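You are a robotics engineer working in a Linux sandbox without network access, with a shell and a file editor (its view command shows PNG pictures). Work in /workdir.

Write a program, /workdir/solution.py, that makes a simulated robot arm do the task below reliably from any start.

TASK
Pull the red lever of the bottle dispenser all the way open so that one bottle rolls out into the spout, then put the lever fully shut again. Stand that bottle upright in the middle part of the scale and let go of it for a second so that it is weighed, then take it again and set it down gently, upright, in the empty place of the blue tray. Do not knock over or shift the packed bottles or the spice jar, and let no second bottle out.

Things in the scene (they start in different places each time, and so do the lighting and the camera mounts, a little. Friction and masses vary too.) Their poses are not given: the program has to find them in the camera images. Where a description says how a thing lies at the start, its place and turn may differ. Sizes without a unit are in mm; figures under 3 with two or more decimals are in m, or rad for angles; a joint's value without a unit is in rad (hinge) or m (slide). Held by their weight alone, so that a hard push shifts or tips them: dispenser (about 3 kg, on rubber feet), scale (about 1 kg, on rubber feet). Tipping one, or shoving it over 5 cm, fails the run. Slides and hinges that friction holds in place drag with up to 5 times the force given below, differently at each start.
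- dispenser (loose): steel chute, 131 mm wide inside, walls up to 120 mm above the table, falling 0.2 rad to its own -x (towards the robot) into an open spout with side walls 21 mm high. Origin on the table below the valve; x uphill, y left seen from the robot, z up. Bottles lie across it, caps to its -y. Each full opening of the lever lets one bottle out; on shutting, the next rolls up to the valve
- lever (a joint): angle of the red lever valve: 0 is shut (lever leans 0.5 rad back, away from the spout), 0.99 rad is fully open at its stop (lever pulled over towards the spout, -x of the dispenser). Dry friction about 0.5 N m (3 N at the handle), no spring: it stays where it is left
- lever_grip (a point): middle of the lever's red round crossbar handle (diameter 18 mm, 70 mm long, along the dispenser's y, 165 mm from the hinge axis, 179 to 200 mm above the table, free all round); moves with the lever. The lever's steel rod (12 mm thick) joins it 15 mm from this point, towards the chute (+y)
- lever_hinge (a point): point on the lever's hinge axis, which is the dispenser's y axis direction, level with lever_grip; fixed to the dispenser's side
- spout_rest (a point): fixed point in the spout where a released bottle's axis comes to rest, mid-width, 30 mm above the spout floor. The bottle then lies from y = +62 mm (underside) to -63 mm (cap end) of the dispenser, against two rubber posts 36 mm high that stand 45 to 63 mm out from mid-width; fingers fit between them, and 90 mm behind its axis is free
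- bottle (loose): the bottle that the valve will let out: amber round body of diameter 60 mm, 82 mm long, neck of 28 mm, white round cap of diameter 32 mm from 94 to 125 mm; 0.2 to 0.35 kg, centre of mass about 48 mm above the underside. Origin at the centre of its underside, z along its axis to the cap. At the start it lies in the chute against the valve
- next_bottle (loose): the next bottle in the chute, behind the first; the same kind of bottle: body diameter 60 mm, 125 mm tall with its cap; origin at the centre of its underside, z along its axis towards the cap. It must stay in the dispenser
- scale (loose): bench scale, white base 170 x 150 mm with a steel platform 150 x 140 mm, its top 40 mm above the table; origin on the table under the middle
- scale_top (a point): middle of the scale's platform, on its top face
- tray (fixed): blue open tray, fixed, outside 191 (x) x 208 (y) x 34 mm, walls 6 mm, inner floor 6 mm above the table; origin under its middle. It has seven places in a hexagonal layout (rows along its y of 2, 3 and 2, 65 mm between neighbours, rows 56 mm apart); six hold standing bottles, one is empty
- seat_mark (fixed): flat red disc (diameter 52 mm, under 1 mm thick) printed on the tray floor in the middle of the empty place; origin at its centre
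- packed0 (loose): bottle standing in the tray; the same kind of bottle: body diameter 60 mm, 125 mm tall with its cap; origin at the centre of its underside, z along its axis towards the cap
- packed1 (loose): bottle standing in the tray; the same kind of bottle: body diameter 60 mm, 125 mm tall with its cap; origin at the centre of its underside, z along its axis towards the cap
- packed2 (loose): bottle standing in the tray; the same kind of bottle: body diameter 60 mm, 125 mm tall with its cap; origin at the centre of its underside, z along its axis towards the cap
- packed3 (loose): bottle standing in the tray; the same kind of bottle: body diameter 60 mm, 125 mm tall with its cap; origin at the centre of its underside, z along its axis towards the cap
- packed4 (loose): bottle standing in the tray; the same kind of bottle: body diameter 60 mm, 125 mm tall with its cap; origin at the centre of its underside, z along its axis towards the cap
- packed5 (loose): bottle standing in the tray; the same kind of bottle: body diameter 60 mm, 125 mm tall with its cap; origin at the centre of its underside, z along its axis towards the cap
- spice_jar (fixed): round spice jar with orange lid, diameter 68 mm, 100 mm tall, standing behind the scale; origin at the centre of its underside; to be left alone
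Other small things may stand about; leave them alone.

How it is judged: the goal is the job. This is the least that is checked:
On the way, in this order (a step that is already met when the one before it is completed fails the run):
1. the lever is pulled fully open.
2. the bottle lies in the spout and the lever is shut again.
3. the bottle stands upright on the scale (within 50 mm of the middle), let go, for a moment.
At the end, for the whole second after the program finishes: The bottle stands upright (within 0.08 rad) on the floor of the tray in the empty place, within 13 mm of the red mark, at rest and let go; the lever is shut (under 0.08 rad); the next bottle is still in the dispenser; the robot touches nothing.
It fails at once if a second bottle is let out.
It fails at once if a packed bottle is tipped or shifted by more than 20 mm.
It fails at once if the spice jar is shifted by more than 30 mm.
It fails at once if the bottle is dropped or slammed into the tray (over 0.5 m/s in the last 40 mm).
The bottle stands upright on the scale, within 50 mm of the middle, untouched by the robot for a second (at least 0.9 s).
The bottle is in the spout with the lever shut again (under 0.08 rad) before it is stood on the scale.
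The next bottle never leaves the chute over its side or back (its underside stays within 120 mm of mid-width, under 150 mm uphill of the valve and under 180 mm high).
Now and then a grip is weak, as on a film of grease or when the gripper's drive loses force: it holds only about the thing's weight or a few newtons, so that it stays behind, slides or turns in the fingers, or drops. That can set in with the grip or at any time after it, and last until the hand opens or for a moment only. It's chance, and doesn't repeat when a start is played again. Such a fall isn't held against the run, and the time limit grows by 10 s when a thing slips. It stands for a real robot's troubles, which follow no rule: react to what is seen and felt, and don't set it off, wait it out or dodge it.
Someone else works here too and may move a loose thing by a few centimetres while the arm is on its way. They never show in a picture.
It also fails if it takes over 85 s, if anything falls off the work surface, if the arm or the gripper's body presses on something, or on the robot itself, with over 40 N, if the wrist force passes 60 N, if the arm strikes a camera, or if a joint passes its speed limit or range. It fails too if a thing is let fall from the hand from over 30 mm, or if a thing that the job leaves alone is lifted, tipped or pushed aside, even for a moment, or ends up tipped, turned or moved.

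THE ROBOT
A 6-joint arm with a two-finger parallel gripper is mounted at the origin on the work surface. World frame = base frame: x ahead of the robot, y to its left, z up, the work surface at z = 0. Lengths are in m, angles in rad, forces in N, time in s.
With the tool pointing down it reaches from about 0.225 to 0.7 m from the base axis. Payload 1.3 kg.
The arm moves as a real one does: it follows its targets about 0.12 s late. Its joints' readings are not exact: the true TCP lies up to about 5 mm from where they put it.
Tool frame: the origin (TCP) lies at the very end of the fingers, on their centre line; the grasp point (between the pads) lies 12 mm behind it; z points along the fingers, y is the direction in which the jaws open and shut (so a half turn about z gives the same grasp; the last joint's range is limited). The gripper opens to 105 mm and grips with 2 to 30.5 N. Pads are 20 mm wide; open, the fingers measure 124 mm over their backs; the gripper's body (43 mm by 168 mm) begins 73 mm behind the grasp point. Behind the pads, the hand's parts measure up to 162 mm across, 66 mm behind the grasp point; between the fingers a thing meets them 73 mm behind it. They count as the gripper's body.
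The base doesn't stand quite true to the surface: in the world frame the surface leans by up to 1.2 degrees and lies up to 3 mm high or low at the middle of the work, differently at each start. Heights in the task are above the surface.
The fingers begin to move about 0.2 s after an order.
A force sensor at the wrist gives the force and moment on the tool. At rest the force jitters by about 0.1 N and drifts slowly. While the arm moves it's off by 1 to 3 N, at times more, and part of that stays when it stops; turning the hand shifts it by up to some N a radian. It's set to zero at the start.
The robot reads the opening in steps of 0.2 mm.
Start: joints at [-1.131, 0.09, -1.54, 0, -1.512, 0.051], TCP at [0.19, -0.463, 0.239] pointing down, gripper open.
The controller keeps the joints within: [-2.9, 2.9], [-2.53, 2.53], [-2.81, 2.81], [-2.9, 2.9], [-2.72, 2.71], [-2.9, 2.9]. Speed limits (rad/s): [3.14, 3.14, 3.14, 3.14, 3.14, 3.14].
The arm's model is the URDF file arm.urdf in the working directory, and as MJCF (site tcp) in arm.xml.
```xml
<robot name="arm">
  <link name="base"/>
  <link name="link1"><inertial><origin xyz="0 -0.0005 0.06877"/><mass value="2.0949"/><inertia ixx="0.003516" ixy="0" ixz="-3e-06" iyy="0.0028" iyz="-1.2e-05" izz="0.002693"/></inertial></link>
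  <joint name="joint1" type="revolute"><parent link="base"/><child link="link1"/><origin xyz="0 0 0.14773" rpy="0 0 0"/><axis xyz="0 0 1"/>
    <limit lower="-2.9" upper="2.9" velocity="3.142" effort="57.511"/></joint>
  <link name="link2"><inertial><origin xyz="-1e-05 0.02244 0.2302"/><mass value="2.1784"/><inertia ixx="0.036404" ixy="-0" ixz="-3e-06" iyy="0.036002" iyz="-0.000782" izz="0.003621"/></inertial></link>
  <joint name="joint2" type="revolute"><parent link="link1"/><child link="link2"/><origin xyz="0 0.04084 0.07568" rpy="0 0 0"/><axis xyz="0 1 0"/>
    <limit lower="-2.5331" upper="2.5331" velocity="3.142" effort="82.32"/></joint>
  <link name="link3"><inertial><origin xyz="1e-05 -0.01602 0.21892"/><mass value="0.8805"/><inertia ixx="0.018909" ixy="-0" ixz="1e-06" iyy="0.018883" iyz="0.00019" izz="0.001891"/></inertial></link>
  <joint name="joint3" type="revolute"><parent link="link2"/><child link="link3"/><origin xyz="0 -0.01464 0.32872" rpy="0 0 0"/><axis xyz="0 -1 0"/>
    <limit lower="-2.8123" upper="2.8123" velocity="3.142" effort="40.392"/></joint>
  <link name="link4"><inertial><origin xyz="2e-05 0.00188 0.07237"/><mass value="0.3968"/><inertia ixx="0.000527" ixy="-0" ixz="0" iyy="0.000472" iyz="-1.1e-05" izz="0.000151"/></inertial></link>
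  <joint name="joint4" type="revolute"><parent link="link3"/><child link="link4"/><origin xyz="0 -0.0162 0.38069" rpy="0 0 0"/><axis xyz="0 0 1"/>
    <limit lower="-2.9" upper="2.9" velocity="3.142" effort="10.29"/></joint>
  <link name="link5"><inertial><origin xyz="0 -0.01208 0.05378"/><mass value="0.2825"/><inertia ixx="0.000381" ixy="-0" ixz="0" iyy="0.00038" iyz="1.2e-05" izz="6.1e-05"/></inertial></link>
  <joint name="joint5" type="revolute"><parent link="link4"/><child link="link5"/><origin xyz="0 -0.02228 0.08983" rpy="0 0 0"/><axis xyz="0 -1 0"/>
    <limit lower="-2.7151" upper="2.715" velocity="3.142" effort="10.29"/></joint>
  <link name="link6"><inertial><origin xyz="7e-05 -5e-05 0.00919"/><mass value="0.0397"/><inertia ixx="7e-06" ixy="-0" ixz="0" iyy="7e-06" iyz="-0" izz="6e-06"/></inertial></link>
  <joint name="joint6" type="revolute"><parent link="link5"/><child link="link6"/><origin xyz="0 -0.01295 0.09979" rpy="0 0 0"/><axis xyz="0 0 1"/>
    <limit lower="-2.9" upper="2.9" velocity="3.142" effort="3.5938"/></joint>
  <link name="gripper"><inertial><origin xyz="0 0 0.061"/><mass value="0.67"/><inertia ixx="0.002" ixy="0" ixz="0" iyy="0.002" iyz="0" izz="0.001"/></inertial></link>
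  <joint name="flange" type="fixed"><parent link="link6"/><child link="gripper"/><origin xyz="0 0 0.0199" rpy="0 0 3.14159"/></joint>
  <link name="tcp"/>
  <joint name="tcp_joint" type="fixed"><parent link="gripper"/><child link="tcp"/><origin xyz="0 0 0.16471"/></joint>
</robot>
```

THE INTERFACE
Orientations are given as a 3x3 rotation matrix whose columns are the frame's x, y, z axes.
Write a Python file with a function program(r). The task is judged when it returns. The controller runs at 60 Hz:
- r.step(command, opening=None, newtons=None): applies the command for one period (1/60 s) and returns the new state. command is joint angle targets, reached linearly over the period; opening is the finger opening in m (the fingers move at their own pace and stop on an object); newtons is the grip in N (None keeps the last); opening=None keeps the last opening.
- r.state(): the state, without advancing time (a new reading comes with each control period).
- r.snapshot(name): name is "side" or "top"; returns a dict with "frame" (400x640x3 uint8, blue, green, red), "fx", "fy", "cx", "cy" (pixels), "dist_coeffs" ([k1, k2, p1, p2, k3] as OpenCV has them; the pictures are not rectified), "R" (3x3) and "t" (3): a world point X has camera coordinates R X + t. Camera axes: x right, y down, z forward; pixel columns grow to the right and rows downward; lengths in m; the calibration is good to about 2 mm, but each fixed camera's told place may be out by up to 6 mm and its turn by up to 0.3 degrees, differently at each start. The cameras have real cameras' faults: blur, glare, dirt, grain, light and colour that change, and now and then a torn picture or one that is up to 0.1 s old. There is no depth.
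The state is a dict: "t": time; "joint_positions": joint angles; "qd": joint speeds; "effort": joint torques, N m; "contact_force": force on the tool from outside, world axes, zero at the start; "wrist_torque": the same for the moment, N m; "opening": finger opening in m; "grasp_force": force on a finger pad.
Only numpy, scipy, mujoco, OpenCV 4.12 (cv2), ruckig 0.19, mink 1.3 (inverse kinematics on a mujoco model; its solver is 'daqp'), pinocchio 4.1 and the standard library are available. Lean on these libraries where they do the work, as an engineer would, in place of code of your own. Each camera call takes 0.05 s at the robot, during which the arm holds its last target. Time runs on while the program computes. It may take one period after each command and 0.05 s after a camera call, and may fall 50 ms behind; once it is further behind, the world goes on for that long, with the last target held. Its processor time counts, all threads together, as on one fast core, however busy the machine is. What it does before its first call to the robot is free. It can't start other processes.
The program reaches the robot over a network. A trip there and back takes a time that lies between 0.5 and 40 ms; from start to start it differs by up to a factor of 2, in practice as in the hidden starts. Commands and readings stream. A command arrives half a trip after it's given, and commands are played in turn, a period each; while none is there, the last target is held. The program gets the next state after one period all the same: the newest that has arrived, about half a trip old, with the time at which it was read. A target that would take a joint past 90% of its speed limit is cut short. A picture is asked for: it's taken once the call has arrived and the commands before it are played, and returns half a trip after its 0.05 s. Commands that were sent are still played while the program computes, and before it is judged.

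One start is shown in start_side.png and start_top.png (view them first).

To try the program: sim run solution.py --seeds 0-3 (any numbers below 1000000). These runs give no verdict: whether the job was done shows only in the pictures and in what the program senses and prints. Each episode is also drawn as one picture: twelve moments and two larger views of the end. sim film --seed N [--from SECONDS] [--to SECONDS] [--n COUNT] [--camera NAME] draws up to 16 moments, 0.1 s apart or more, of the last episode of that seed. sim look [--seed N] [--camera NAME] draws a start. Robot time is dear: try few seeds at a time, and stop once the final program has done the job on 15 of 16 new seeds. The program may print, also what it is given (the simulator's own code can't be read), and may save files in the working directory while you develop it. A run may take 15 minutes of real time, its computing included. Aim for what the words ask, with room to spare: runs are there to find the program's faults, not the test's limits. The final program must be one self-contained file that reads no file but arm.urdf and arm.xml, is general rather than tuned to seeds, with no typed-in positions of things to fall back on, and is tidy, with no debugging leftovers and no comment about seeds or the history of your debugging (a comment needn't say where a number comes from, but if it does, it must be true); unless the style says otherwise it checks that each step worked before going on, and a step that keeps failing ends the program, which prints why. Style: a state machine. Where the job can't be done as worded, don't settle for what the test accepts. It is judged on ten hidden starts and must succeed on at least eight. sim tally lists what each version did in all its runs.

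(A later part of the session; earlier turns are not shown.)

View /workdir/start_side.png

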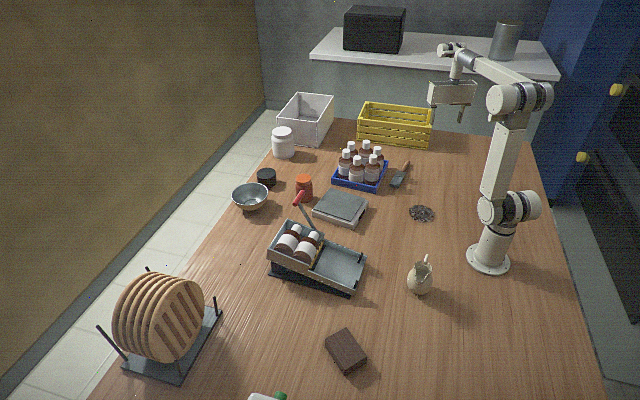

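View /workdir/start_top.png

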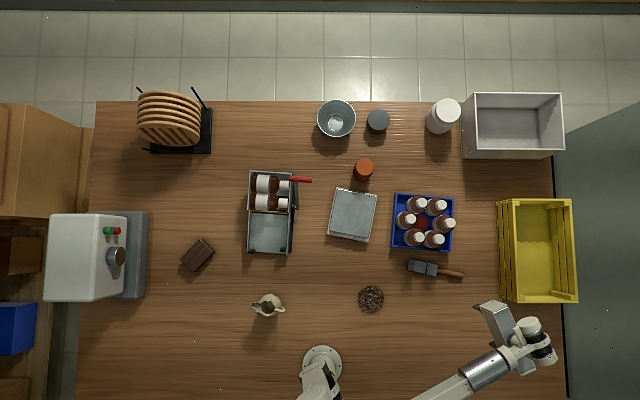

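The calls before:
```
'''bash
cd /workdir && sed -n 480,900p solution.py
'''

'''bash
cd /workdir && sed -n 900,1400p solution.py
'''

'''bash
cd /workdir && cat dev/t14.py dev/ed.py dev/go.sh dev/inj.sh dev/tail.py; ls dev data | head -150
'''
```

```text

    CAMERAS = ("top", "side")
    # Least scores.
    SEEN = 0.25             # of the hand, the dispenser, the scale or the tray
    BOTTLE_HELD = 0.4       # of a bottle that the fingers feel as well
    BOTTLE_SEEN = 0.5       # of a bottle where it is expected
    BOTTLE_FOUND = 0.6      # of a bottle anywhere else
    BOTTLE_CERTAIN = 0.7    # that end the search for it
    # Middles and half sizes of the tiles that cover the table in front of the robot.
    TILES = [np.array([0.48, y, 0]) for y in (0, -0.34, 0.34)]
    TILE = (0.30, 0.17)

    def __init__(self, robot, scene):
        self.robot, self.scene = robot, scene
        self.corrections = dict.fromkeys(self.CAMERAS)
        self.views = []

    def capture(self):
        """Takes pictures, and shifts each camera so that it sees the hand where the joints put it."""
        self.views = []
        for name in self.CAMERAS:
            known = self.corrections[name] is not None
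            correction = self.corrections[name] if known else np.zeros(3)
            view = View([self.robot.snapshot(name) for _ in range(3)], correction)
            freedoms = [slide(axis, 0.006 if known else 0.018, 0.003) for axis in view.R[:2]]
            fit = Fit(self.scene, [view], ["gripper"], self.scene["gripper"][:3, 3], freedoms)
            score, motion = fit.search()
            if score > self.SEEN:
                change = -motion[:3, 3] * (0.7 if known else 1)
                view.eye += change
                self.corrections[name] = correction + change
            self.views.append(view)

    def _fit(self, names, pivot, freedoms):
        return Fit(self.scene, self.views, names, pivot, freedoms).search()

    def track(self, names, reach):
        """Refits things that stand on the table together; returns whether they were seen."""
        turn = 0.21 if reach > 0.02 else 0
        freedoms = [slide(X, reach), slide(Y, reach), slide(Z, 0, 0.01), spin(Z, turn)]
        score, motion = self._fit(names, self.scene[names[0]][:3, 3], freedoms)
        if score > self.SEEN:
            self.scene.move(names, motion)
        return score > self.SEEN

    def _sweep(self, names, middle, size, step, turn):
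        """Slides and turns things, put at `middle`, over the bare part of a level area.

        Returns the best score and motion.
        """
        freedoms = [slide(X, size[0], step), slide(Y, size[1], step), turn]
        with self.scene.alone(names):
            fit = Fit(self.scene, self.views, names, middle, freedoms)
        self.scene.move(names, NOWHERE)
        return fit.search(bare_at=middle[2])

    def locate(self, parts):
        """Searches the table for a thing; `parts` holds the poses of its parts in its own frame."""
        def put(T):
            for name, part in parts.items():
                self.scene.put(name, T @ part)

        names, best = list(parts), (0.0, NOWHERE)
        for middle in self.TILES:
            put(pose(middle))
            score, motion = self._sweep(names, middle, self.TILE, 0.012, spin(Z, 0.5, 0.1))
            put(motion @ pose(middle))
            if score > best[0] and self.scene.has_room(names):
                best = score, motion @ pose(middle)
        put(best[1])
        return self.track(names, 0.006)

    def map_clutter(self):
        """Notes where the top camera shows clear edges that belong to nothing in the scene."""
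        view, table = self.views[0], self.scene["table"]
        rows, columns = 0.5 + ticks(0.4, 0.005), ticks(0.6, 0.005)
        spots = apply(table, grid(rows, columns, [0.003]))
        hidden = ~self.scene.in_sight(view.eye, spots).reshape(len(rows), -1)
        known = ndimage.binary_dilation(hidden, iterations=6)
        tensor = sample(view.coarse, view.pixels(spots.reshape(*known.shape, 3)))
        strength = np.sqrt(tensor[..., 0] + tensor[..., 2])
        labels, _ = ndimage.label((strength > 0.6 * np.percentile(strength[known], 75)) & ~known)
        large = (labels > 0) & (np.bincount(labels.ravel())[labels] > 25)
        spots = spots[large.ravel()]
        spots += (view.eye - spots) * CLUTTER_HEIGHT / 2 / view.eye[2]      # edges lie above the table
        self.scene.clutter = cKDTree(spots[:, :2])

    def lever_angle(self):
        dispenser = self.scene["dispenser"]
        best = []
        for angle in np.linspace(0, LEVER_OPEN, 3):
            self.scene.put("lever", dispenser @ lever_frame(angle))
            score, motion = self._fit(["lever"], apply(dispenser, HINGE), [spin(dispenser[:3, 1], 0.26, 0.02)])
            best.append((score, motion @ self.scene["lever"]))
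        self.scene.put("lever", max(best, key=lambda f: f[0])[1])
        arm = within(dispenser, self.scene["lever"])[:3, 2]
        return LEVER_LEAN - np.arctan2(arm[0], arm[2])

    def empty_place(self):
        """Fills the tray's places with the packed bottles; returns the one that stays empty."""
        tray = self.scene["tray"]

        def score_without(empty):
            for name, place in zip(PACKED, PLACES[:empty] + PLACES[empty + 1:]):
                self.scene.put(name, tray @ pose(place))
            return sum(Fit(self.scene, self.views, [name], tray[:3, 3], [slide(X)]).scores(np.zeros((1, 1)))[0]
                       for name in PACKED)

        empty = max(range(len(PLACES)), key=score_without)
        score_without(empty)
        return PLACES[empty]

    def _fit_bottle(self, T, pivot, *explanations):
        """Fits the bottle near pose T. Each explanation, a list of freedoms, must clearly beat those before."""
        self.scene.put("bottle", T)
        best = -np.inf, pose()
        for freedoms in explanations:
            fit = self._fit(["bottle"], pivot, freedoms)
            if fit[0] > best[0] + 0.04:
                best = fit
        self.scene.put("bottle", best[1] @ T)
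        return best[0]

    def bottle_near(self, T, reach):
        """Looks for the bottle at rest near pose T and returns the score."""
        if is_upright(T):
            T, turn, tilts = pose(T[:3, 3]), [], [X, Y]
        else:
            turn, tilts = [spin(Z, 0.3 if reach > 0.02 else 0, 0.1)], [unit(np.cross(T[:3, 2], Z))]
        wide = [slide(X, reach), slide(Y, reach), slide(Z)] + turn
        self._fit_bottle(T, apply(T, BODY_HOLD * Z), wide)
        T = self.scene["bottle"]
        close = [freedom._replace(reach=0) for freedom in wide]
        leaning = close + [spin(axis, 0.2, 0.2) for axis in tilts]
        return self._fit_bottle(T, apply(T, BODY_HOLD * Z), close, leaning)

    def bottle_in_hand(self, reach):
        """Refits the held bottle, which can slide between the pads and turn about the jaws' axis."""
        tool, T = self.scene["gripper"], self.scene["bottle"]
        pads, jaws = apply(tool, -GRASP_DEPTH * Z), tool[:3, 1]
        along, across = T[:3, 2], np.cross(jaws, T[:3, 2])
        unmoved = [slide(along, 0, 0.003), slide(across, 0, 0.003)]
        slid = [slide(along, reach), slide(across, 0.012)]
        score = self._fit_bottle(T, pads, unmoved, slid, slid + [spin(jaws, 1.5, 0.1)])
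        if displacement(T, self.scene["bottle"]) > 0.005:       # other parts of it may be in sight now
            score = self._fit_bottle(self.scene["bottle"], pads, unmoved, unmoved + [spin(jaws, 0, 0.05)])
        x, y, height = apply(np.linalg.inv(self.scene["bottle"]), pads)
        return score if np.hypot(x, y) < 0.018 and -0.012 < height < BOTTLE_LENGTH + 0.012 else 0.0

    def _bottles_on(self, middle, size):
        """The likeliest poses of a bottle that stands or lies on a level area."""
        lying = [pose(middle + BODY_RADIUS * Z, heading * Z) @ pose(-BODY_HOLD * X, np.pi / 2 * Y)
                 for heading in np.arange(6) * np.pi / 3]
        found = []
        for T in [pose(middle)] + lying:
            self.scene.put("bottle", T)
            score, motion = self._sweep(["bottle"], middle, size, 0.014, spin(Z, 0 if is_upright(T) else 0.42, 0.21))
            found.append((score, motion @ T))
        return [T for _, T in sorted(found, key=lambda f: -f[0])[:3]]

    def find_bottle(self, likely, areas):
        """Tries the likely poses, then one area after the other; returns the best score."""
        best = 0.0, NOWHERE
        for guesses in itertools.chain([likely], (self._bottles_on(*area) for area in areas)):
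            for guess in guesses:
                score, T = self.bottle_near(guess, 0.012), self.scene["bottle"]
                if score > best[0] and self.scene.has_room(["bottle"]):
                    best = score, T
            if best[0] > self.BOTTLE_CERTAIN:
                break
        self.scene.put("bottle", best[1])
        return best[0]


# ---------------------------------------------------------------- the arm

def profile(distance, speed, ramp):
    """The positions, one for each period, of a smooth move from rest at 0 to rest at `distance`."""
    limits = InputParameter(1)
    limits.target_position = [distance]
    limits.max_velocity = [speed]
    limits.max_acceleration = [speed / ramp]
    limits.max_jerk = [4 * speed / ramp ** 2]
    trajectory = Trajectory(1)
    Ruckig(1).calculate(limits, trajectory)
    times = np.arange(1, int(trajectory.duration / DT) + 2) * DT
    return np.array([trajectory.at_time(min(t, trajectory.duration))[0][0] for t in times])


class Arm:
    """Moves the arm and the fingers, and knows how the bottle is held."""

    JOINT_SPEEDS = np.array([1.0, 1.0, 1.2, 1.6, 1.6, 2.1])

    def __init__(self, robot, scene):
        self.robot, self.scene = robot, scene
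        model = mujoco.MjModel.from_xml_path("arm.xml")
        self.range = model.jnt_range[:, 1] - 0.08
        self.configuration = mink.Configuration(model)
        self.task = mink.FrameTask("tcp", "site", position_cost=1.0, orientation_cost=0.3)
        self.state = robot.state()
        self.q = np.array(self.state["joint_positions"])
        self.forces = collections.deque([np.array(self.state["contact_force"])], maxlen=12)
        self.grip = None            # the held bottle's pose in the tool's frame
        self.held_width = None

    # ---- kinematics and planning

    def tool(self, q=None):
        """The tool's pose at q, or as last commanded."""
        self.configuration.update(self.q if q is None else q)
        return self.configuration.get_transform_frame_to_world("tcp", "site").as_matrix()

    def measured_tool(self):
        return self.tool(np.array(self.state["joint_positions"]))

    def solve(self, T, q):
        """Joint angles near q that put the tool at T, or None."""
        self.configuration.update(q)
        self.task.set_target(mink.SE3.from_matrix(T))
        for _ in range(20):
            step = mink.solve_ik(self.configuration, [self.task], 1.0, "daqp", damping=1e-5, limits=[])
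            size = np.abs(step).max()
            self.configuration.integrate_inplace(step / max(1, size / 0.4), 1.0)
            if size < 1e-3:
                q = self.configuration.q
                return q if (np.abs(q) < self.range).all() else None
        return None

    def posture(self, T):
        """Joint angles, with the elbow up, that put the tool at T, or None."""
        wrist = apply(T, -0.28 * Z)
        q = np.array([np.arctan2(wrist[1], wrist[0]), 0.2, -1.7, 0, -1.2, 0])
        turn = within(self.tool(q), T)
        q[5] = np.arctan2(turn[1, 0] - turn[0, 1], turn[0, 0] + turn[1, 1])
        return self.solve(T, q)

    def line(self, q, T):
        """The joint path on which the tool goes straight from q to T, or None."""
        start = self.tool(q)
        turning = Slerp([0, 1], Rotation.from_matrix([start[:3, :3], T[:3, :3]]))
        offset = T[:3, 3] - start[:3, 3]
        path = [q]
        for share in np.linspace(0, 1, int(np.linalg.norm(offset) / 0.02) + 2)[1:]:
            q = self.solve(pose(start[:3, 3] + share * offset, turning(share).as_rotvec()), q)
            if q is None or np.abs(q - path[-1]).max() > 0.6:
                return None
            path.append(q)
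        return np.array(path)

    def clearance(self, path, opening, enough, with_bottle=True):
        """The least gap, up to `enough`, that the arm and its load leave to all else on a joint path."""
        scene = self.scene
        hand = scene.geoms("link4", "link5", "gripper")
        things = [name for name in THING_SHAPES if name != "bottle"]
        movers = np.r_[hand, scene.geoms("link3")]
        obstacles = scene.geoms(*things, "link1")
        if with_bottle and self.grip is not None:
            movers = np.r_[movers, scene.geoms("bottle")]
        elif with_bottle:
            obstacles = np.r_[obstacles, scene.geoms("bottle")]
        upper_arm = scene.geoms("link2")
        for q in path:
            scene.put_arm(q, opening, self.grip)
            enough = min(scene.gap(movers, obstacles, enough), scene.gap(hand, upper_arm, enough))
            if enough <= 0:
                break
        self.update_scene()
        return enough

    def route(self, goal, opening):
        """A free joint path to the joint angles `goal`, as direct as can be, or None."""
        margin = 0.8 * self.clearance([self.q, goal], opening, 0.03)
        shares = np.linspace(0, 1, 31)
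        for up, inward in ((0, 0), (0.03, 0), (0.03, 0.05), (0.07, 0), (0.07, 0.05), (0.12, 0), (0.2, 0.05)):
            knots = [self.q]
            for share in (0.25, 0.75):
                q = self.q + share * (goal - self.q)
                T = self.tool(q)
                knots.append(self.solve(pose(up * Z - inward * unit(T[:3, 3] * (1, 1, 0))) @ T, q))
            if all(q is not None for q in knots):
                path = PchipInterpolator([0, 0.25, 0.75, 1], knots + [goal])(shares)
                if self.clearance(path, opening, 0.03) >= margin > 0:
                    return path
        return None

    # ---- sensing

    def update_scene(self):
        self.scene.put_arm(self.state["joint_positions"], self.state["opening"], self.grip)

    def force(self, periods=3):
        return np.mean(list(self.forces)[-periods:], axis=0)

    def is_empty(self):
        return self.state["opening"] < CAP_RADIUS

    def slipped(self):
        return self.grip is not None and abs(self.state["opening"] - self.held_width) > 0.003

    # ---- motion

    def step(self, q, **fingers):
        self.q = q
        self.state = self.robot.step(q, **fingers)
        self.forces.append(np.array(self.state["contact_force"]))

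    def wait(self, seconds):
        for _ in range(round(seconds / DT)):
            self.step(self.q)

    def relax(self):
        """Makes the place where the arm is its target, so that it stops pressing."""
        self.step(np.array(self.state["joint_positions"]))

    def follow(self, path, speed, ramp, blocked):
        """Runs along a joint path. Returns False if `blocked(change of force)` or a slip stopped it."""
        positions = np.array([self.tool(q)[:3, 3] for q in path])
        durations = np.maximum(np.linalg.norm(np.diff(positions, axis=0), axis=1) / speed,
                               np.abs(np.diff(path, axis=0) / self.JOINT_SPEEDS).max(axis=1))
        times = np.r_[0, np.cumsum(durations + 1e-6)]
        targets = PchipInterpolator(times, path)(profile(times[-1], 1.0, ramp))
        tare = self.force(8)
        for q in [*targets, *[path[-1]] * 8]:       # the arm arrives some periods late
            self.step(q)
            if blocked(self.force() - tare):
                self.relax()
                return False
            if self.slipped():
                return False
        return True

    def travel(self, path):
        speed = 0.5 if self.grip is None else 0.3
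        return self.follow(path, speed, 0.4, lambda force: np.linalg.norm(force) > 20)

    def straight(self, T, speed, limit=12.0):
        """Moves the tool straight to T, unless it meets over `limit` newtons against its way."""
        path = self.line(self.q, T)
        if path is None:
            raise Failure("a straight move leaves the arm's reach")
        way = unit(T[:3, 3] - self.tool()[:3, 3] + 1e-9)
        return self.follow(path, speed, 0.25, lambda force: -force @ way > limit or np.linalg.norm(force) > 25)

    def withdraw(self):
        """Backs the empty hand out along its fingers, as far as the arm's reach allows."""
        for distance in (0.07, 0.03):
            T = backed_off(self.tool(), distance)
            if self.line(self.q, T) is not None:
                self.straight(T, 0.2, limit=20)
                return

    def set_fingers(self, opening, wait=True):
        """Orders an opening and, if asked, waits until the fingers stand still."""
        self.step(self.q, opening=opening, newtons=FULL_GRIP)
        if wait:
            self.wait(0.35)
            for _ in range(15):
                before = self.state["opening"]
                self.wait(0.1)
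                if abs(self.state["opening"] - before) < 0.0005:
                    break

    def let_go(self, opening):
        self.update_scene()
        self.grip = None
        self.set_fingers(opening)


# ---------------------------------------------------------------- the job

def from_the_right(T):
    """The level direction in which a hand points that comes to pose T from the robot's right."""
    heading = np.arctan2(T[1, 3], T[0, 3]) + np.radians(70)
    return np.array([np.cos(heading), np.sin(heading), 0])


Hold = collections.namedtuple("Hold", "tool width opening penalty")


def holds(height, radius, spare, tilts, penalty=0.0):
    """Ways to hold the bottle at `height`, the tool coming from the cap at one of `tilts` to its axis.

    `tool` is the tool's pose in the bottle's frame. Each tilt is liked less than the one before.
    """
    return [Hold(frame(height * Z, np.sin(tilt) * X - np.cos(tilt) * Z, jaws) @ pose(GRASP_DEPTH * Z),
                 2 * radius, 2 * (radius + spare), penalty + 0.2 * rank)
            for rank, tilt in enumerate(tilts) for jaws in (Y, -Y)]


STANDING_HOLDS = (holds(CAP_HOLD, CAP_RADIUS, 0.030, (0.5, 0.2))
                  + holds(CAP_HOLD, CAP_RADIUS, 0.008, (0.5, 0.2), penalty=0.3))
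LYING_HOLDS = (holds(BODY_HOLD, BODY_RADIUS, 0.012, (0.9, 0.7, 1.1, 1.55, 2.0))
               + holds(BODY_HOLD, BODY_RADIUS, 0.005, (0.9, 0.7, 1.1, 1.55, 2.0), penalty=0.4)
               + holds(CAP_HOLD, CAP_RADIUS, 0.005, (1.1, 1.55, 2.0), penalty=1.2))
# Points on the fingertips and on the lower face of the hand's body, in the tool's frame.
HAND_POINTS = np.r_[grid([0], (-0.05, 0.05), [0]), grid((-0.021, 0.021), ticks(0.084, 0.028), (-0.085, -0.125))]


class Job:
    """The state machine. Each state does one step, checks it, and returns the next state.

    survey > reach_lever > open_lever > await_bottle > shut_lever > pick_bottle > lift_bottle
    > stand_on_scale > weigh > pick_bottle > lift_bottle > pack_bottle > verify

    check_grip, find_bottle, search_bottle and lay_down deal with slips and surprises.
    """

    TRIES = 4               # how often the same thing may go wrong
    CAGE = 0.036            # the opening in which the lever's handle can turn and slide
    HANDLE_DEPTH = 0.021    # of the handle behind the fingertips
    WIDE, NARROW = 0.095, 0.048     # openings to let go on the scale and in the tray
    WEIGHING_TIME = 1.2

    def __init__(self, robot):
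        self.scene = Scene()
        self.eyes = Eyes(robot, self.scene)
        self.arm = Arm(robot, self.scene)
        self.setbacks = collections.Counter()
        self.place = None           # the empty place, in the tray's frame
        self.aim = np.zeros(3)      # correction of the aim at it, learnt by touch
```

```text
        self.aim = np.zeros(3)      # correction of the aim at it, learnt by touch
        self.lever_angle = 0.0
        self.lever_drag = 0.0       # the force that it took to move the lever
        self.lever_jaws = X         # the tool's y axis at the lever, in the dispenser's frame
        self.released = False       # the bottle has come out of the valve
        self.weighed = False
        self.last_rest = NOWHERE    # where the bottle was last seen at rest

    def run(self):
        state = self.survey
        while state:
            self.say(state.__name__)
            state = state()

    def say(self, message):
        print(f"{self.arm.state['t']:5.1f} s  {message}")

    def setback(self, trouble, state):
        """Notes what went wrong and goes on with `state`, unless it has gone wrong too often."""
        self.say(trouble)
        self.setbacks[trouble] += 1
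        if self.setbacks[trouble] >= self.TRIES:
            raise Failure(f"{trouble} ({self.TRIES} times)")
        return state

    # ---- places

    def seat(self):
        return self.scene["tray"] @ pose(self.place)

    def scale_top(self):
        return self.scene["scale"] @ pose(SCALE_TOP * Z)

    def spout(self):
        return self.scene["dispenser"] @ in_chute(IN_SPOUT)

    def stands_on(self, spot, tolerance):
        offset = within(spot, self.scene["bottle"])[:3, 3]
        return is_upright(self.scene["bottle"]) and np.hypot(*offset[:2]) < tolerance and abs(offset[2]) < 0.012

    # ---- looking

    def look(self):
        self.arm.wait(0.15)
        self.arm.update_scene()
        self.eyes.capture()

    def refit_dispenser(self):
        """Refits the dispenser and its lever; returns how far the handle is from where it was thought."""
        before = apply(self.scene["lever"], LEVER_LENGTH * Z)
        parts = ["dispenser", "lever", "next_bottle"] + ([] if self.released else ["bottle"])
        if not self.eyes.track(parts, 0.06):
            return np.inf
        self.lever_angle = self.eyes.lever_angle()
        return np.linalg.norm(apply(self.scene["lever"], LEVER_LENGTH * Z) - before)

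    def refit_scale(self):
        return self.eyes.track(["scale"], 0.06)

    def refit_tray(self):
        return self.eyes.track(["tray"] + PACKED, 0.018)

    def refit_bottle(self, reach):
        """Refits the resting bottle; returns how far it is from where it was thought."""
        before = self.scene["bottle"]
        if self.eyes.bottle_near(before, reach) < Eyes.BOTTLE_SEEN:
            self.scene.put("bottle", before)
            return np.inf
        self.last_rest = self.scene["bottle"]
        return displacement(before, self.last_rest)

    def refit_grip(self, reach):
        """Refits the bottle in the hand; returns whether it is there."""
        arm = self.arm
        felt = not arm.is_empty() and arm.state["grasp_force"] > 0.2
        if not felt or self.eyes.bottle_in_hand(reach) < Eyes.BOTTLE_HELD:
            return False
        arm.grip = within(self.scene["gripper"], self.scene["bottle"])
        arm.held_width = arm.state["opening"]
        return True

    def survey(self):
        """Finds the things and the empty place."""
        for name in THING_SHAPES:
            self.scene.put(name, NOWHERE)
        self.look()
        things = [
            {"dispenser": pose(), "lever": lever_frame(0),
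             "bottle": in_chute(AT_VALVE), "next_bottle": in_chute(BEHIND_FIRST)},
            {"tray": pose(), **{name: pose(place) for name, place in zip(PACKED, PLACES[:3] + PLACES[4:])}},
            {"scale": pose()}]
        for parts in things:
            if not self.eyes.locate(parts):
                return self.setback(f"the {next(iter(parts))} is not to be seen", self.survey)
        self.scene.put("table", pose(np.mean([self.scene[name][2, 3] for name in ("dispenser", "scale")]) * Z))
        self.place = self.eyes.empty_place()
        self.eyes.map_clutter()
        return self.reach_lever

    # ---- the lever

    def lever_tool(self, angle, lead=0.0, outward=0.0):
        """The tool's pose round the handle's free end, `lead` beside it along the dispenser's x."""
        handle = apply(lever_frame(angle), (0, -0.018, LEVER_LENGTH + outward)) + lead * X
        pads = frame(handle, np.sin(0.45) * Y - np.cos(0.45) * Z, self.lever_jaws)
        return self.scene["dispenser"] @ pads @ pose(self.HANDLE_DEPTH * Z)

    def reach_lever(self):
        """Brings the fingers to either side of the handle."""
        arm = self.arm
        postures = []
        for self.lever_jaws in (X, -X):
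            q = arm.posture(backed_off(self.lever_tool(self.lever_angle), 0.06))
            if q is not None:
                postures.append((q, self.lever_jaws))
        if not postures:
            raise Failure("the lever is out of reach")
        q, self.lever_jaws = min(postures, key=lambda posture: abs(posture[0][5] - arm.q[5]))
        arm.set_fingers(0.07, wait=False)
        path = arm.route(q, 0.07)
        if path is None or not arm.travel(path):
            arm.withdraw()
            return self.setback("the way to the lever is blocked", self.reach_lever)
        self.look()
        if self.refit_dispenser() > 0.015:
            return self.setback("the lever is not where it was", self.reach_lever)
        arrived = arm.straight(self.lever_tool(self.lever_angle), 0.1, limit=8)
        self.look()
        if self.refit_dispenser() > 0.008 or not arrived:
            arm.withdraw()
            return self.setback("the fingers missed the handle", self.reach_lever)
        arm.set_fingers(self.CAGE)
        return self.shut_lever if self.released else self.open_lever

    def swing_lever(self, stop):
        """Pushes the handle along its arc until the force rises at its stop, giving way to radial forces.

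        Returns whether the handle is still between the fingers.
        """
        arm, dispenser = self.arm, self.scene["dispenser"]
        sense = 1 if stop > 0 else -1
        lead = -sense * (self.CAGE / 2 - HANDLE_RADIUS)
        tare = arm.force(12)
        start = self.lever_angle - sense * 0.035
        near = start + sense * max(sense * (stop - start) - 0.09, 0)
        angles = np.r_[start + profile(near - start, 0.6, 0.3),
                       near + profile(stop + sense * 0.09 - near, 0.15, 0.15)]
        arm.straight(self.lever_tool(start, lead), 0.1)
        outward, drags = 0.0, []
        for angle in angles:
            rolled = 0.5 * HANDLE_RADIUS * abs(angle - start)       # the handle rolls along the pad
            q = arm.solve(self.lever_tool(angle, lead, outward + rolled), arm.q)
            if q is None:
                raise Failure("the lever's arc leaves the arm's reach")
            arm.step(q)
            along, _, radial = (arm.force() - tare) @ (dispenser @ lever_frame(angle))[:3, :3]
            outward = np.clip(outward + 0.0012 * (radial - 1.0) * DT, -0.008, 0.006)
            drag, to_go = sense * along, sense * (stop - angle)
            if 0.03 < to_go < 0.2 and abs(angle - start) > 0.15:
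                drags.append(drag)
                self.lever_drag = np.percentile(drags, 75)
            if drag > 32 or (to_go < 0.03 and drag > self.lever_drag + 4):
                break
        self.say(f"DBG drag {self.lever_drag:.1f} end {drag:.1f} to_go {to_go:.3f} outward {outward*1000:.1f}")
        pads = apply(within(dispenser, arm.measured_tool()), -self.HANDLE_DEPTH * Z)
        self.lever_angle = LEVER_LEAN - np.arcsin(np.clip((pads[0] - lead) / LEVER_LENGTH, -1, 1))
        self.scene.put("lever", dispenser @ lever_frame(self.lever_angle))
        arm.relax()
        arm.straight(self.lever_tool(self.lever_angle), 0.1)
        self.look()
        if self.refit_dispenser() < 0.012:
            return True
        arm.withdraw()
        return False

    def open_lever(self):
        self.scene.put("next_bottle", self.scene["dispenser"] @ in_chute(HELD_BACK))
        self.scene.put("bottle", self.spout())
        if not self.swing_lever(LEVER_OPEN):
            return self.setback("the handle got away", self.reach_lever)
        if self.lever_angle < LEVER_OPEN - 0.05:
            return self.setback("the lever did not open fully", self.open_lever)
        return self.await_bottle

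    def await_bottle(self):
        """Keeps the lever open until the bottle is seen in the spout, so that it is opened only once."""
        self.scene.put("bottle", self.spout())
        if self.refit_bottle(0.012) == np.inf:
            self.arm.wait(0.5)
            self.look()
            return self.setback("no bottle has rolled into the spout", self.await_bottle)
        self.released = True
        return self.shut_lever

    def shut_lever(self):
        self.scene.put("next_bottle", self.scene["dispenser"] @ in_chute(AT_VALVE))
        if not self.swing_lever(0.0):
            return self.setback("the handle got away", self.reach_lever)
        if self.lever_angle > 0.04:
            return self.setback("the lever did not shut", self.shut_lever)
        self.arm.set_fingers(0.06, wait=False)
        self.arm.withdraw()
        return self.verify if self.weighed else self.pick_bottle

    # ---- taking the bottle

    def plan(self, bottle, ways, standoff):
        """The best of the holds `ways` of a bottle at pose `bottle`, each turned any way about its axis.

        Returns the hold, the tool's pose and the route to `standoff(pose)`, or None.
        At a standing bottle the hand best comes from the robot's right, where both cameras
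        see past it; at a lying one, from above.
        """
        arm = self.arm
        best_way = from_the_right(bottle) if is_upright(bottle) else -Z
        turns = [pose(turn=angle * Z) for angle in np.linspace(0, 2 * np.pi, 48, endpoint=False)]
        options = []
        for hold, turn in itertools.product(ways, turns):
            T = bottle @ turn @ hold.tool
            if T[2, 2] < -0.3 and abs(T[2, 1]) < 0.5:
                options.append((hold.penalty - T[:3, 2] @ best_way, hold, T))
        free = []
        for cost, hold, T in sorted(options, key=lambda option: option[0]):
            if len(free) >= 3 and cost > free[2][0]:
                break
            q = arm.posture(standoff(T))
            descent = None if q is None else arm.line(q, T)
            gap = 0 if descent is None else arm.clearance(descent[::-1], hold.opening, 0.01, with_bottle=False)
            if gap > 0.002:
                crowding = max(0, 1 - self.scene.clutter_gap(apply(T, HAND_POINTS)) / 0.04)
                cost += 0.5 * (1 - gap / 0.01) + crowding + 0.01 * abs(q[5] - arm.q[5])
                free = sorted(free + [(cost, hold, T, q)], key=lambda option: option[0])
        for _, hold, T, q in free[:6]:
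            path = arm.route(q, max(hold.opening, arm.state["opening"]))
            if path is not None:
                return hold, T, path
        return None

    def pick_bottle(self):
        """Takes a standing bottle by its cap, and a lying one by its body if there is room."""
        arm, scene = self.arm, self.scene
        plan = self.plan(scene["bottle"], STANDING_HOLDS if is_upright(scene["bottle"]) else LYING_HOLDS,
                         lambda T: backed_off(T, 0.08))
        if plan is None:
            return self.setback("the bottle cannot be reached", self.search_bottle)
        hold, grasp, path = plan
        grasp = within(scene["bottle"], grasp)
        arm.set_fingers(hold.opening, wait=False)
        if not arm.travel(path):
            return self.setback("the way to the bottle is blocked", self.find_bottle)

        self.look()
        moved = self.refit_bottle(0.05)
        if moved > 0.012:
            self.refit_dispenser()
            self.refit_scale()
            return self.setback("the bottle is not where it was",
                                self.pick_bottle if moved < np.inf else self.search_bottle)
        arrived = arm.straight(scene["bottle"] @ grasp, 0.1, limit=7)
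        self.look()
        if self.refit_bottle(0.03) > 0.010 or not arrived:
            return self.setback("the fingers missed the bottle", self.find_bottle)

        arm.set_fingers(0.0)
        if abs(arm.state["opening"] - hold.width) > 0.005:
            return self.setback("the fingers did not close on the bottle", self.find_bottle)
        grip = within(arm.measured_tool(), scene["bottle"])
        arm.grip = frame(grip[:3, 3] * (1, 0, 1), grip[:3, 2] * (1, 0, 1), Y)      # the jaws centre it
        arm.held_width = arm.state["opening"]
        return self.lift_bottle

    def lift_bottle(self):
        """Lifts the bottle just clear of what it has to pass over, even if it should swing down."""
        arm = self.arm
        bottle, pads = arm.tool() @ arm.grip, apply(arm.tool(), -GRASP_DEPTH * Z)
        by_cap = arm.held_width < BODY_RADIUS + CAP_RADIUS
        to_tray = self.weighed and by_cap and is_upright(bottle)
        floor = self.seat()[2, 3] + BOTTLE_LENGTH if to_tray else self.scale_top()[2, 3]
        lift = floor + 0.03 + np.linalg.norm(pads - bottle[:3, 3]) - pads[2]
        if not arm.straight(raised(arm.tool(), max(lift, 0.03)), 0.2, limit=20):
            return self.setback("the lift was disturbed", self.check_grip)
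        if by_cap and not is_upright(bottle):
            self.look()
            if not self.refit_grip(0.018):
                return self.setback("the bottle is not where it was held", self.check_grip)
        return self.pack_bottle if to_tray else self.stand_on_scale

    # ---- putting it down

    def carry(self, target, height, opening):
        """Brings the held bottle `height` above `target`; returns whether it arrived, None if there is no way."""
        arm = self.arm
        hold = Hold(np.linalg.inv(arm.grip), arm.held_width, opening, 0)
        plan = self.plan(target, [hold], lambda T: raised(T, height))
        return None if plan is None else arm.travel(plan[2])

    def tool_for(self, target, height):
        """The tool's pose that brings the held bottle `height` above `target` with the least turn."""
        now = self.arm.tool() @ self.arm.grip
        return frame(target[:3, 3] + height * Z, target[:3, 2], now[:3, 1]) @ np.linalg.inv(self.arm.grip)

    def set_down(self, target, speed):
        """Lowers the bottle until it is borne; returns how high above `target` that was."""
        arm = self.arm
        for _ in range(3):
            arm.wait(0.15)
            free = arm.force(8)
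            touched = not arm.straight(self.tool_for(target, -0.010), speed, limit=3.5)
            height = (arm.measured_tool() @ arm.grip)[2, 3] - target[2, 3]
            if not touched or height < 0.005 or arm.slipped():
                break
            arm.straight(raised(arm.tool(), -0.001), speed)
            if (arm.force() - free)[2] > 2.5:       # a real contact lasts when the arm stands still
                self.look()                         # and the bottle may have sunk in the fingers
                self.refit_grip(0.018)
                return self.scene["bottle"][2, 3] - target[2, 3]
        self.say(f"DBG touched {touched} height {height*1000:.1f} force {np.round(arm.force()-free,1)}")
        return height

    def stand_on_scale(self):
        arm = self.arm
        arrived = self.carry(self.scale_top(), 0.04, self.WIDE)
        if arrived is None:
            return self.setback("the bottle cannot be stood up as it is held", self.lay_down)
        if not arrived:
            return self.setback("the carry to the scale was disturbed", self.check_grip)
        self.look()
        bottle, scale = self.scene["bottle"], self.scene["scale"]
        if not self.refit_grip(0.03):
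            return self.setback("the bottle is not where it was held", self.check_grip)
        if not self.refit_scale():
            return self.setback("the scale is not to be seen", self.stand_on_scale)
        if max(displacement(bottle, self.scene["bottle"]), displacement(scale, self.scene["scale"])) > 0.015:
            return self.setback("the bottle or the scale has shifted", self.stand_on_scale)
        arm.straight(self.tool_for(self.scale_top(), 0.012), 0.06, limit=6)
        if arm.slipped() or self.set_down(self.scale_top(), 0.02) > 0.010 or arm.slipped():
            return self.setback("the bottle did not come down on the scale", self.check_grip)
        arm.let_go(self.WIDE)
        arm.withdraw()
        return self.weigh

    def weigh(self):
        """Leaves the bottle alone on the scale, and sees that it stands in the middle part."""
        start = self.arm.state["t"]
        self.look()
        if self.refit_bottle(0.03) == np.inf:
            return self.setback("the bottle did not stay on the scale", self.search_bottle)
        self.refit_scale()
        if not self.stands_on(self.scale_top(), 0.035):
            return self.setback("the bottle does not stand in the middle of the scale", self.pick_bottle)
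        while self.arm.state["t"] < start + self.WEIGHING_TIME:
            self.arm.wait(DT)
        self.weighed = True
        return self.pick_bottle

    def pack_bottle(self):
        """Lowers the bottle into the empty place, aiming anew above the caps and again between them."""
        arm = self.arm
        arrived = self.carry(self.seat(), BOTTLE_LENGTH + 0.03, self.NARROW)
        if arrived is None:
            return self.setback("the bottle cannot be packed as it is held", self.stand_on_scale)
        if not arrived:
            return self.setback("the carry to the tray was disturbed", self.check_grip)
        for _ in range(2):
            self.look()
            if not self.refit_grip(0.018):
                return self.setback("the bottle is not where it was held", self.check_grip)
            if not self.refit_tray():
                return self.setback("the tray is not to be seen", self.lift_bottle)
            # The tray's wall is nearer to an outer place than its neighbours are: aim a little inside.
            target = self.scene["tray"] @ pose(self.place * (0.987, 0.987, 1) + self.aim)
            if not arm.straight(self.tool_for(target, 0.105), 0.08, limit=6):
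                return self.setback("the bottle met something over the tray", self.check_grip)
        free = arm.force(8)
        height = self.set_down(target, 0.03)
        if arm.slipped():
            return self.setback("the bottle slipped on its way into the tray", self.check_grip)
        if height > 0.010:
            self.aim_away(height, arm.force(8) - free)
            return self.setback("the bottle caught on its way into the tray", self.lift_bottle)
        arm.let_go(self.NARROW)
        arm.withdraw()
        return self.verify

    def aim_away(self, height, force):
        """Moves the aim away from the wall or the neighbour that the bottle met at `height`."""
        push = force @ self.scene["tray"][:3, :3] * (1, 1, 0)
        if height < TRAY_RIM + 0.005 and self.place[:2].any():
            self.aim -= 0.002 * unit(self.place * (1, 1, 0))
        elif np.linalg.norm(push) > 0.7:
            self.aim += 0.002 * unit(push)

    def verify(self):
        self.look()
        if self.refit_bottle(0.012) == np.inf:
            return self.setback("the bottle is not to be seen in the tray", self.search_bottle)
        self.refit_tray()
        if not self.stands_on(self.seat(), 0.009):
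            return self.setback("the bottle does not stand in its place", self.pick_bottle)
        self.refit_dispenser()
        if self.lever_angle > 0.06:
            return self.setback("the lever is not shut", self.reach_lever)
        miss = np.linalg.norm(within(self.seat(), self.scene["bottle"])[:2, 3])
        self.say(f"done: the bottle stands {1000 * miss:.1f} mm from the mark, "
                 f"the lever is at {self.lever_angle:.3f} rad")
        return None

    # ---- slips and surprises

    def check_grip(self):
        """After a slip or a bump: is the bottle still held, and how?"""
        self.arm.wait(0.2)
        self.look()
        if self.arm.is_empty():
            return self.setback("the bottle has left the hand", self.find_bottle)
        if not self.refit_grip(0.06):
            return self.setback("the bottle is not to be seen in the hand", self.check_grip)
        return self.lift_bottle

    def lay_down(self):
        """Lays a bottle that cannot be stood up as it is held on the scale, to take it anew."""
        arm = self.arm
        axis = -from_the_right(self.scale_top())
        target = frame(self.scale_top()[:3, 3] + BODY_RADIUS * Z - BODY_HOLD * axis, axis, Z)
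        opening = arm.held_width + 0.02
        if not self.carry(target, 0.04, opening):
            return self.setback("the bottle cannot be laid down", self.check_grip)
        arm.straight(self.tool_for(target, 0.015), 0.06, limit=6)
        self.set_down(target, 0.03)
        arm.let_go(opening)
        arm.withdraw()
        return self.pick_bottle

    def after_finding(self):
        self.last_rest = self.scene["bottle"]
        return self.verify if self.weighed and self.stands_on(self.seat(), 0.009) else self.pick_bottle

    def find_bottle(self):
        """Lets go, backs off and looks whether the bottle is where it last rested, or where it was going."""
        self.arm.let_go(max(self.arm.state["opening"] + 0.004, self.NARROW))
        self.arm.withdraw()
        self.look()
        likely = [self.last_rest, self.seat() if self.weighed else self.scale_top()]
        if self.eyes.find_bottle(likely, []) < Eyes.BOTTLE_CERTAIN:
            return self.search_bottle
        return self.after_finding()

    def search_bottle(self):
        """Takes the hand out of the cameras' way, to either side in turn, and looks everywhere."""
        arm, scene = self.arm, self.scene
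        sideways = arm.tool()[1, 3]
        bearing = 1 if self.setbacks["the bottle is not to be seen"] % 2 else -1
        scene.put("bottle", NOWHERE)
        path = arm.route(arm.posture(pose(turn=bearing * Z) @ frame((0.36, 0, 0.3), -Z, X)), self.WIDE)
        if path is None or not arm.travel(path):
            return self.setback("the way to the lookout is blocked", self.find_bottle)
        self.look()
        self.refit_dispenser()
        self.refit_scale()
        tiles = sorted(Eyes.TILES, key=lambda middle: abs(middle[1] - sideways))
        areas = [(self.scale_top()[:3, 3], (0.08, 0.08)),
                 *[(apply(scene["table"], middle), Eyes.TILE) for middle in tiles],
                 (apply(scene["dispenser"] @ CHUTE, (-0.09, 0, 0.02)), (0.07, 0.07)),
                 (apply(scene["tray"], 0.115 * Z), (0.1, 0.1))]
        if self.eyes.find_bottle([self.spout(), self.seat()], areas) < Eyes.BOTTLE_FOUND:
            return self.setback("the bottle is not to be seen", self.search_bottle)
        return self.after_finding()


def program(r):
    try:
        Job(r).run()
    except Failure as failure:
        print(f"stopped: {failure}")
```

```text
exec(open('dev/off.py').read())
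from multiprocessing import Pool
def one(i):
    d=pickle.load(open(f'data/s{i}.pkl','rb'));J=Job(Fake(d));J.survey();sc=J.scene;a=J.arm;out=[]
    def go(path):
        a.q=path[-1].copy();a.state=dict(a.state,joint_positions=a.q);a.update_scene()
    def info(tag,path,op,wb=True):
        Ts=[a.tool(q) for q in path]
        cg=min(sc.clutter_gap(apply(T,HAND_POINTS)) for T in Ts)
        out.append(f"{tag} c{a.clearance(path,op,.05,wb)*1000:.0f} k{min(cg,.099)*1000:.0f} zmax{max(T[2,3] for T in Ts)*1000:.0f}");go(path)
    ps=[]
    for J.lever_jaws in(X,-X):
        q=a.posture(backed_off(J.lever_tool(0),.06))
        if q is not None: ps.append((q,J.lever_jaws))
    q,J.lever_jaws=min(ps,key=lambda p:abs(p[0][5]-a.q[5]));info('lev',a.route(q,.07),.07)
    for an in (0,-.09,.5,1.08,0): go(a.line(a.q,J.lever_tool(an)))
    go(a.line(a.q,backed_off(a.tool(),.07)));sc.put('bottle',J.spout())
    h,T,p=J.plan(sc['bottle'],LYING_HOLDS,lambda T:backed_off(T,.08));info(f'pick pen{h.penalty:.1f} {np.round(T[:3,2],2)}',p,h.opening);info('app',a.line(a.q,T),h.opening,False)
    a.grip=np.linalg.inv(T)@sc['bottle'];a.held_width=.06;a.state['opening']=.06;go(a.line(a.q,raised(T,.07)))
    h,T,p=J.plan(J.scale_top(),[Hold(np.linalg.inv(a.grip),.06,.095,0)],lambda T:raised(T,.04));info(f'carry {np.round(T[:3,2],2)}',p,.06);info('dn',a.line(a.q,T),.095,False)
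    a.grip=None;a.state['opening']=.095;go(a.line(a.q,backed_off(T,.07)))
    h,T,p=J.plan(sc['bottle'],STANDING_HOLDS,lambda T:backed_off(T,.08));info(f'cap pen{h.penalty:.1f}',p,h.opening);go(a.line(a.q,T))
    a.grip=np.linalg.inv(T)@sc['bottle'];a.state['opening']=.032;go(a.line(a.q,raised(T,.12)))
    h,T,p=J.plan(J.seat(),[Hold(np.linalg.inv(a.grip),.032,.048,0)],lambda T:raised(T,.155));info(f'pack {np.round(T[:3,2],2)} q3 {p[-1][2]:.2f}',p,.032);info('dn',a.line(a.q,T),.048,False)
    return f"{i} "+' | '.join(out)
def safe(i):
    try: return one(i)
    except Exception as e:
        import traceback; return f'{i} '+traceback.format_exc()[-400:]
for t in Pool(4).map(safe,list(range(100,136))+list(range(12))): print(t)
s=open('/workdir/solution.py').read()
def rep(a,b):
    global s
    assert s.count(a)>=1,a
    s=s.replace(a,b)
def between(a,b,new):
    global s
    i=s.index(a);j=s.index(b,i);s=s[:i]+new+s[j:]
def save(): open('/workdir/solution.py','w').write(s)
#!/bin/bash
# usage: go.sh seeds [extra-file]
cd /workdir; cat solution.py $2 dev/tail.py > dev/logged.py
sim run dev/logged.py --seeds $1 > dev/last.log 2>&1
python3 - <<'P'
import re,os
seed=None;txt={}
for l in open('dev/last.log'):
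    m=re.match(r'seed (\d+):',l)
    if m: seed=m.group(1)
    txt.setdefault(seed,[]).append(l)
    m=re.search(r'KEY (\d+)',l)
    if m: os.replace(f'data/run_{m.group(1)}.pkl',f'data/r{seed}.pkl')
for s,t in txt.items(): open(f'data/r{s}.txt','w').write(''.join(t))
P
#!/bin/bash
# inj.sh seed state delay [duration] [newtons]
cd /workdir
cat > dev/inj.py <<P

_I=dict(n=0)
def _inject(k):
    if not _JOB: return k
    a=_JOB[0].arm
    ts=[t for t,m in _LOG['ev'] if m=='$2']
    if not ts or a.state['t']<ts[0]+$3 or _I['n']>${4:-0.5}*60: return k
    _I['n']+=1
    if _I['n']==1: print('   INJECT at',round(a.state['t'],2),np.round(a.measured_tool()[:3,3],3)); return dict(newtons=${5:-0}) if ${5:-0} else dict(opening=a.state['opening']+.008)
    if _I['n']>${4:-0.5}*60 and a.grip is not None: return dict(opening=0.,newtons=30)
    return k
P
dev/go.sh $1 dev/inj.py
head -2 dev/last.log; sed -n '/INJECT/,$p' dev/last.log | grep -v "look[0-9]\|track \|   lever \|near.*-2000"

# ---- dev logging
import pickle as _pk, time as _tm
_LOG=dict(steps=[],looks=[],ev=[])
class _R:
    def __init__(s,r): s.r=r; s.shots={}
    def state(s): return s.r.state()
    def step(s,q,**k):
        k=_inject(k) if '_inject' in globals() else k
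        st=s.r.step(q,**k); _LOG['steps'].append((np.array(q),k,st)); return st
    def snapshot(s,n):
        x=s.r.snapshot(n); s.shots[n]=(s.shots.get(n,[])+[x])[-3:]; return x
def _wrap(cls,name,after):
    f=getattr(cls,name)
    def g(self,*a,**k):
        t=_tm.process_time(); out=f(self,*a,**k); after(self,a,out,_tm.process_time()-t); return out
    g.__name__=name; setattr(cls,name,g)
_mm=lambda v:np.round(np.array(v)*1000,1)
def _cap(e,a,out,dt):
    _LOG['looks'].append(dict(state=e.robot.state(),shots={n:list(v) for n,v in e.robot.shots.items()},before=dict(e.scene.poses),after=dict(e.scene.poses),eyes=[v.eye for v in e.views],corr=dict(e.corrections)))
    print(f"        look{len(_LOG['looks'])-1}",*[None if c is None else _mm(v.R[:2]@c) for v,c in zip(e.views,e.corrections.values())])
def _upd(e): _LOG['looks'][-1]['after']=dict(e.scene.poses)
_wrap(Eyes,'capture',_cap)
_wrap(Eyes,'track',lambda e,a,o,dt:(_upd(e),print('          track',a[0][0],o,_mm(e.scene[a[0][0]][:3,3]),round(np.arctan2(e.scene[a[0][0]][1,0],e.scene[a[0][0]][0,0]),3),f'{dt:.2f}s')))
_wrap(Eyes,'lever_angle',lambda e,a,o,dt:(_upd(e),print(f'          lever {o:.3f}')))
for _n in('bottle_near','bottle_in_hand','find_bottle'):
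    _wrap(Eyes,_n,lambda e,a,o,dt,n=_n:(_upd(e),True and print(f'          {n} {o:.2f}',_mm(e.scene['bottle'][:3,3]),np.round(e.scene['bottle'][:3,2],3),'was',_mm(_LOG['looks'][-1]['before']['bottle'][:3,3]),f'{dt:.2f}s')))
_wrap(Job,'plan',lambda e,a,o,dt:print(f'          plan {dt:.2f}s',None if o is None else (o[0][1:],np.round(o[1][:3,2],2),np.round(o[2][-1],2))))
_wrap(Job,'say',lambda e,a,o,dt:_LOG['ev'].append((e.arm.state['t'],a[0])))
_wrap(Job,'verify',lambda e,a,o,dt:print('   place',e.place,'offset',_mm(within(e.seat(),e.scene['bottle'])[:3,3])))
_JOB=[];_wrap(Job,'__init__',lambda e,a,o,dt:_JOB.append(e))
_prog=program
def program(r):
    np.set_printoptions(suppress=True,linewidth=200)
    try:
        _prog(_R(r))
        J=_JOB[0]; a=J.arm; a.grip=None
        p=a.route(a.posture(pose(turn=.6*Z)@frame((.36,0,.32),-Z,X)),.05)
        if p is not None: a.travel(p); J.look(); _LOG['place']=J.place
    finally:
        for L in _LOG['looks']:
            for n,v in L['shots'].items(): L['shots'][n]=[{**v[0],'frame':np.median([x['frame'] for x in v],0).astype(np.uint8)}]
        _LOG['looks']=_LOG['looks'][:36]
        key=int(abs(_LOG['looks'][0]['shots']['top'][0]['t']).sum()*1e8)%10**7
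        print('KEY',key); _pk.dump(_LOG,open(f'/workdir/data/run_{key}.pkl','wb'))
data:
explore.pkl
r0.txt
r1.pkl
r1.txt
r10.pkl
r10.txt
r11.pkl
r11.txt
r12.pkl
r12.txt
r13.pkl
r13.txt
r2.txt
r3.txt
r4.pkl
r4.txt
r5.pkl
r5.txt
r6.pkl
r6.txt
r7.pkl
r7.txt
r8.pkl
r8.txt
r9.pkl
r9.txt
res.pkl
s0.pkl
s1.pkl
s10.pkl
s100.pkl
s101.pkl
s102.pkl
s103.pkl
s104.pkl
s105.pkl
s106.pkl
s107.pkl
s108.pkl
s109.pkl
s11.pkl
s110.pkl
s111.pkl
s112.pkl
s113.pkl
s114.pkl
s115.pkl
s116.pkl
s117.pkl
s118.pkl
s119.pkl
s120.pkl
s121.pkl
s122.pkl
s123.pkl
s124.pkl
s125.pkl
s126.pkl
s127.pkl
s128.pkl
s129.pkl
s130.pkl
s131.pkl
s132.pkl
s133.pkl
s134.pkl
s135.pkl
s2.pkl
s3.pkl
s4.pkl
s5.pkl
s6.pkl
s7.pkl
s8.pkl
s9.pkl

dev:
common.py
ed.py
ex_view.py
explore.py
go.sh
grab.log
grab.py
inj.py
inj.sh
last.log
logged.py
looks.py
mont.py
off.py
p1_scene.py
p2_view.py
plot.py
t1.py
t10.py
t11.py
t12.py
t13.py
t14.py
t15.py
t2.py
t3.py
t4.py
t5.py
t6.py
t7.py
t8.py
t9.py
tail.py
tri.py
truth.py
z3.py
zoom.py
```

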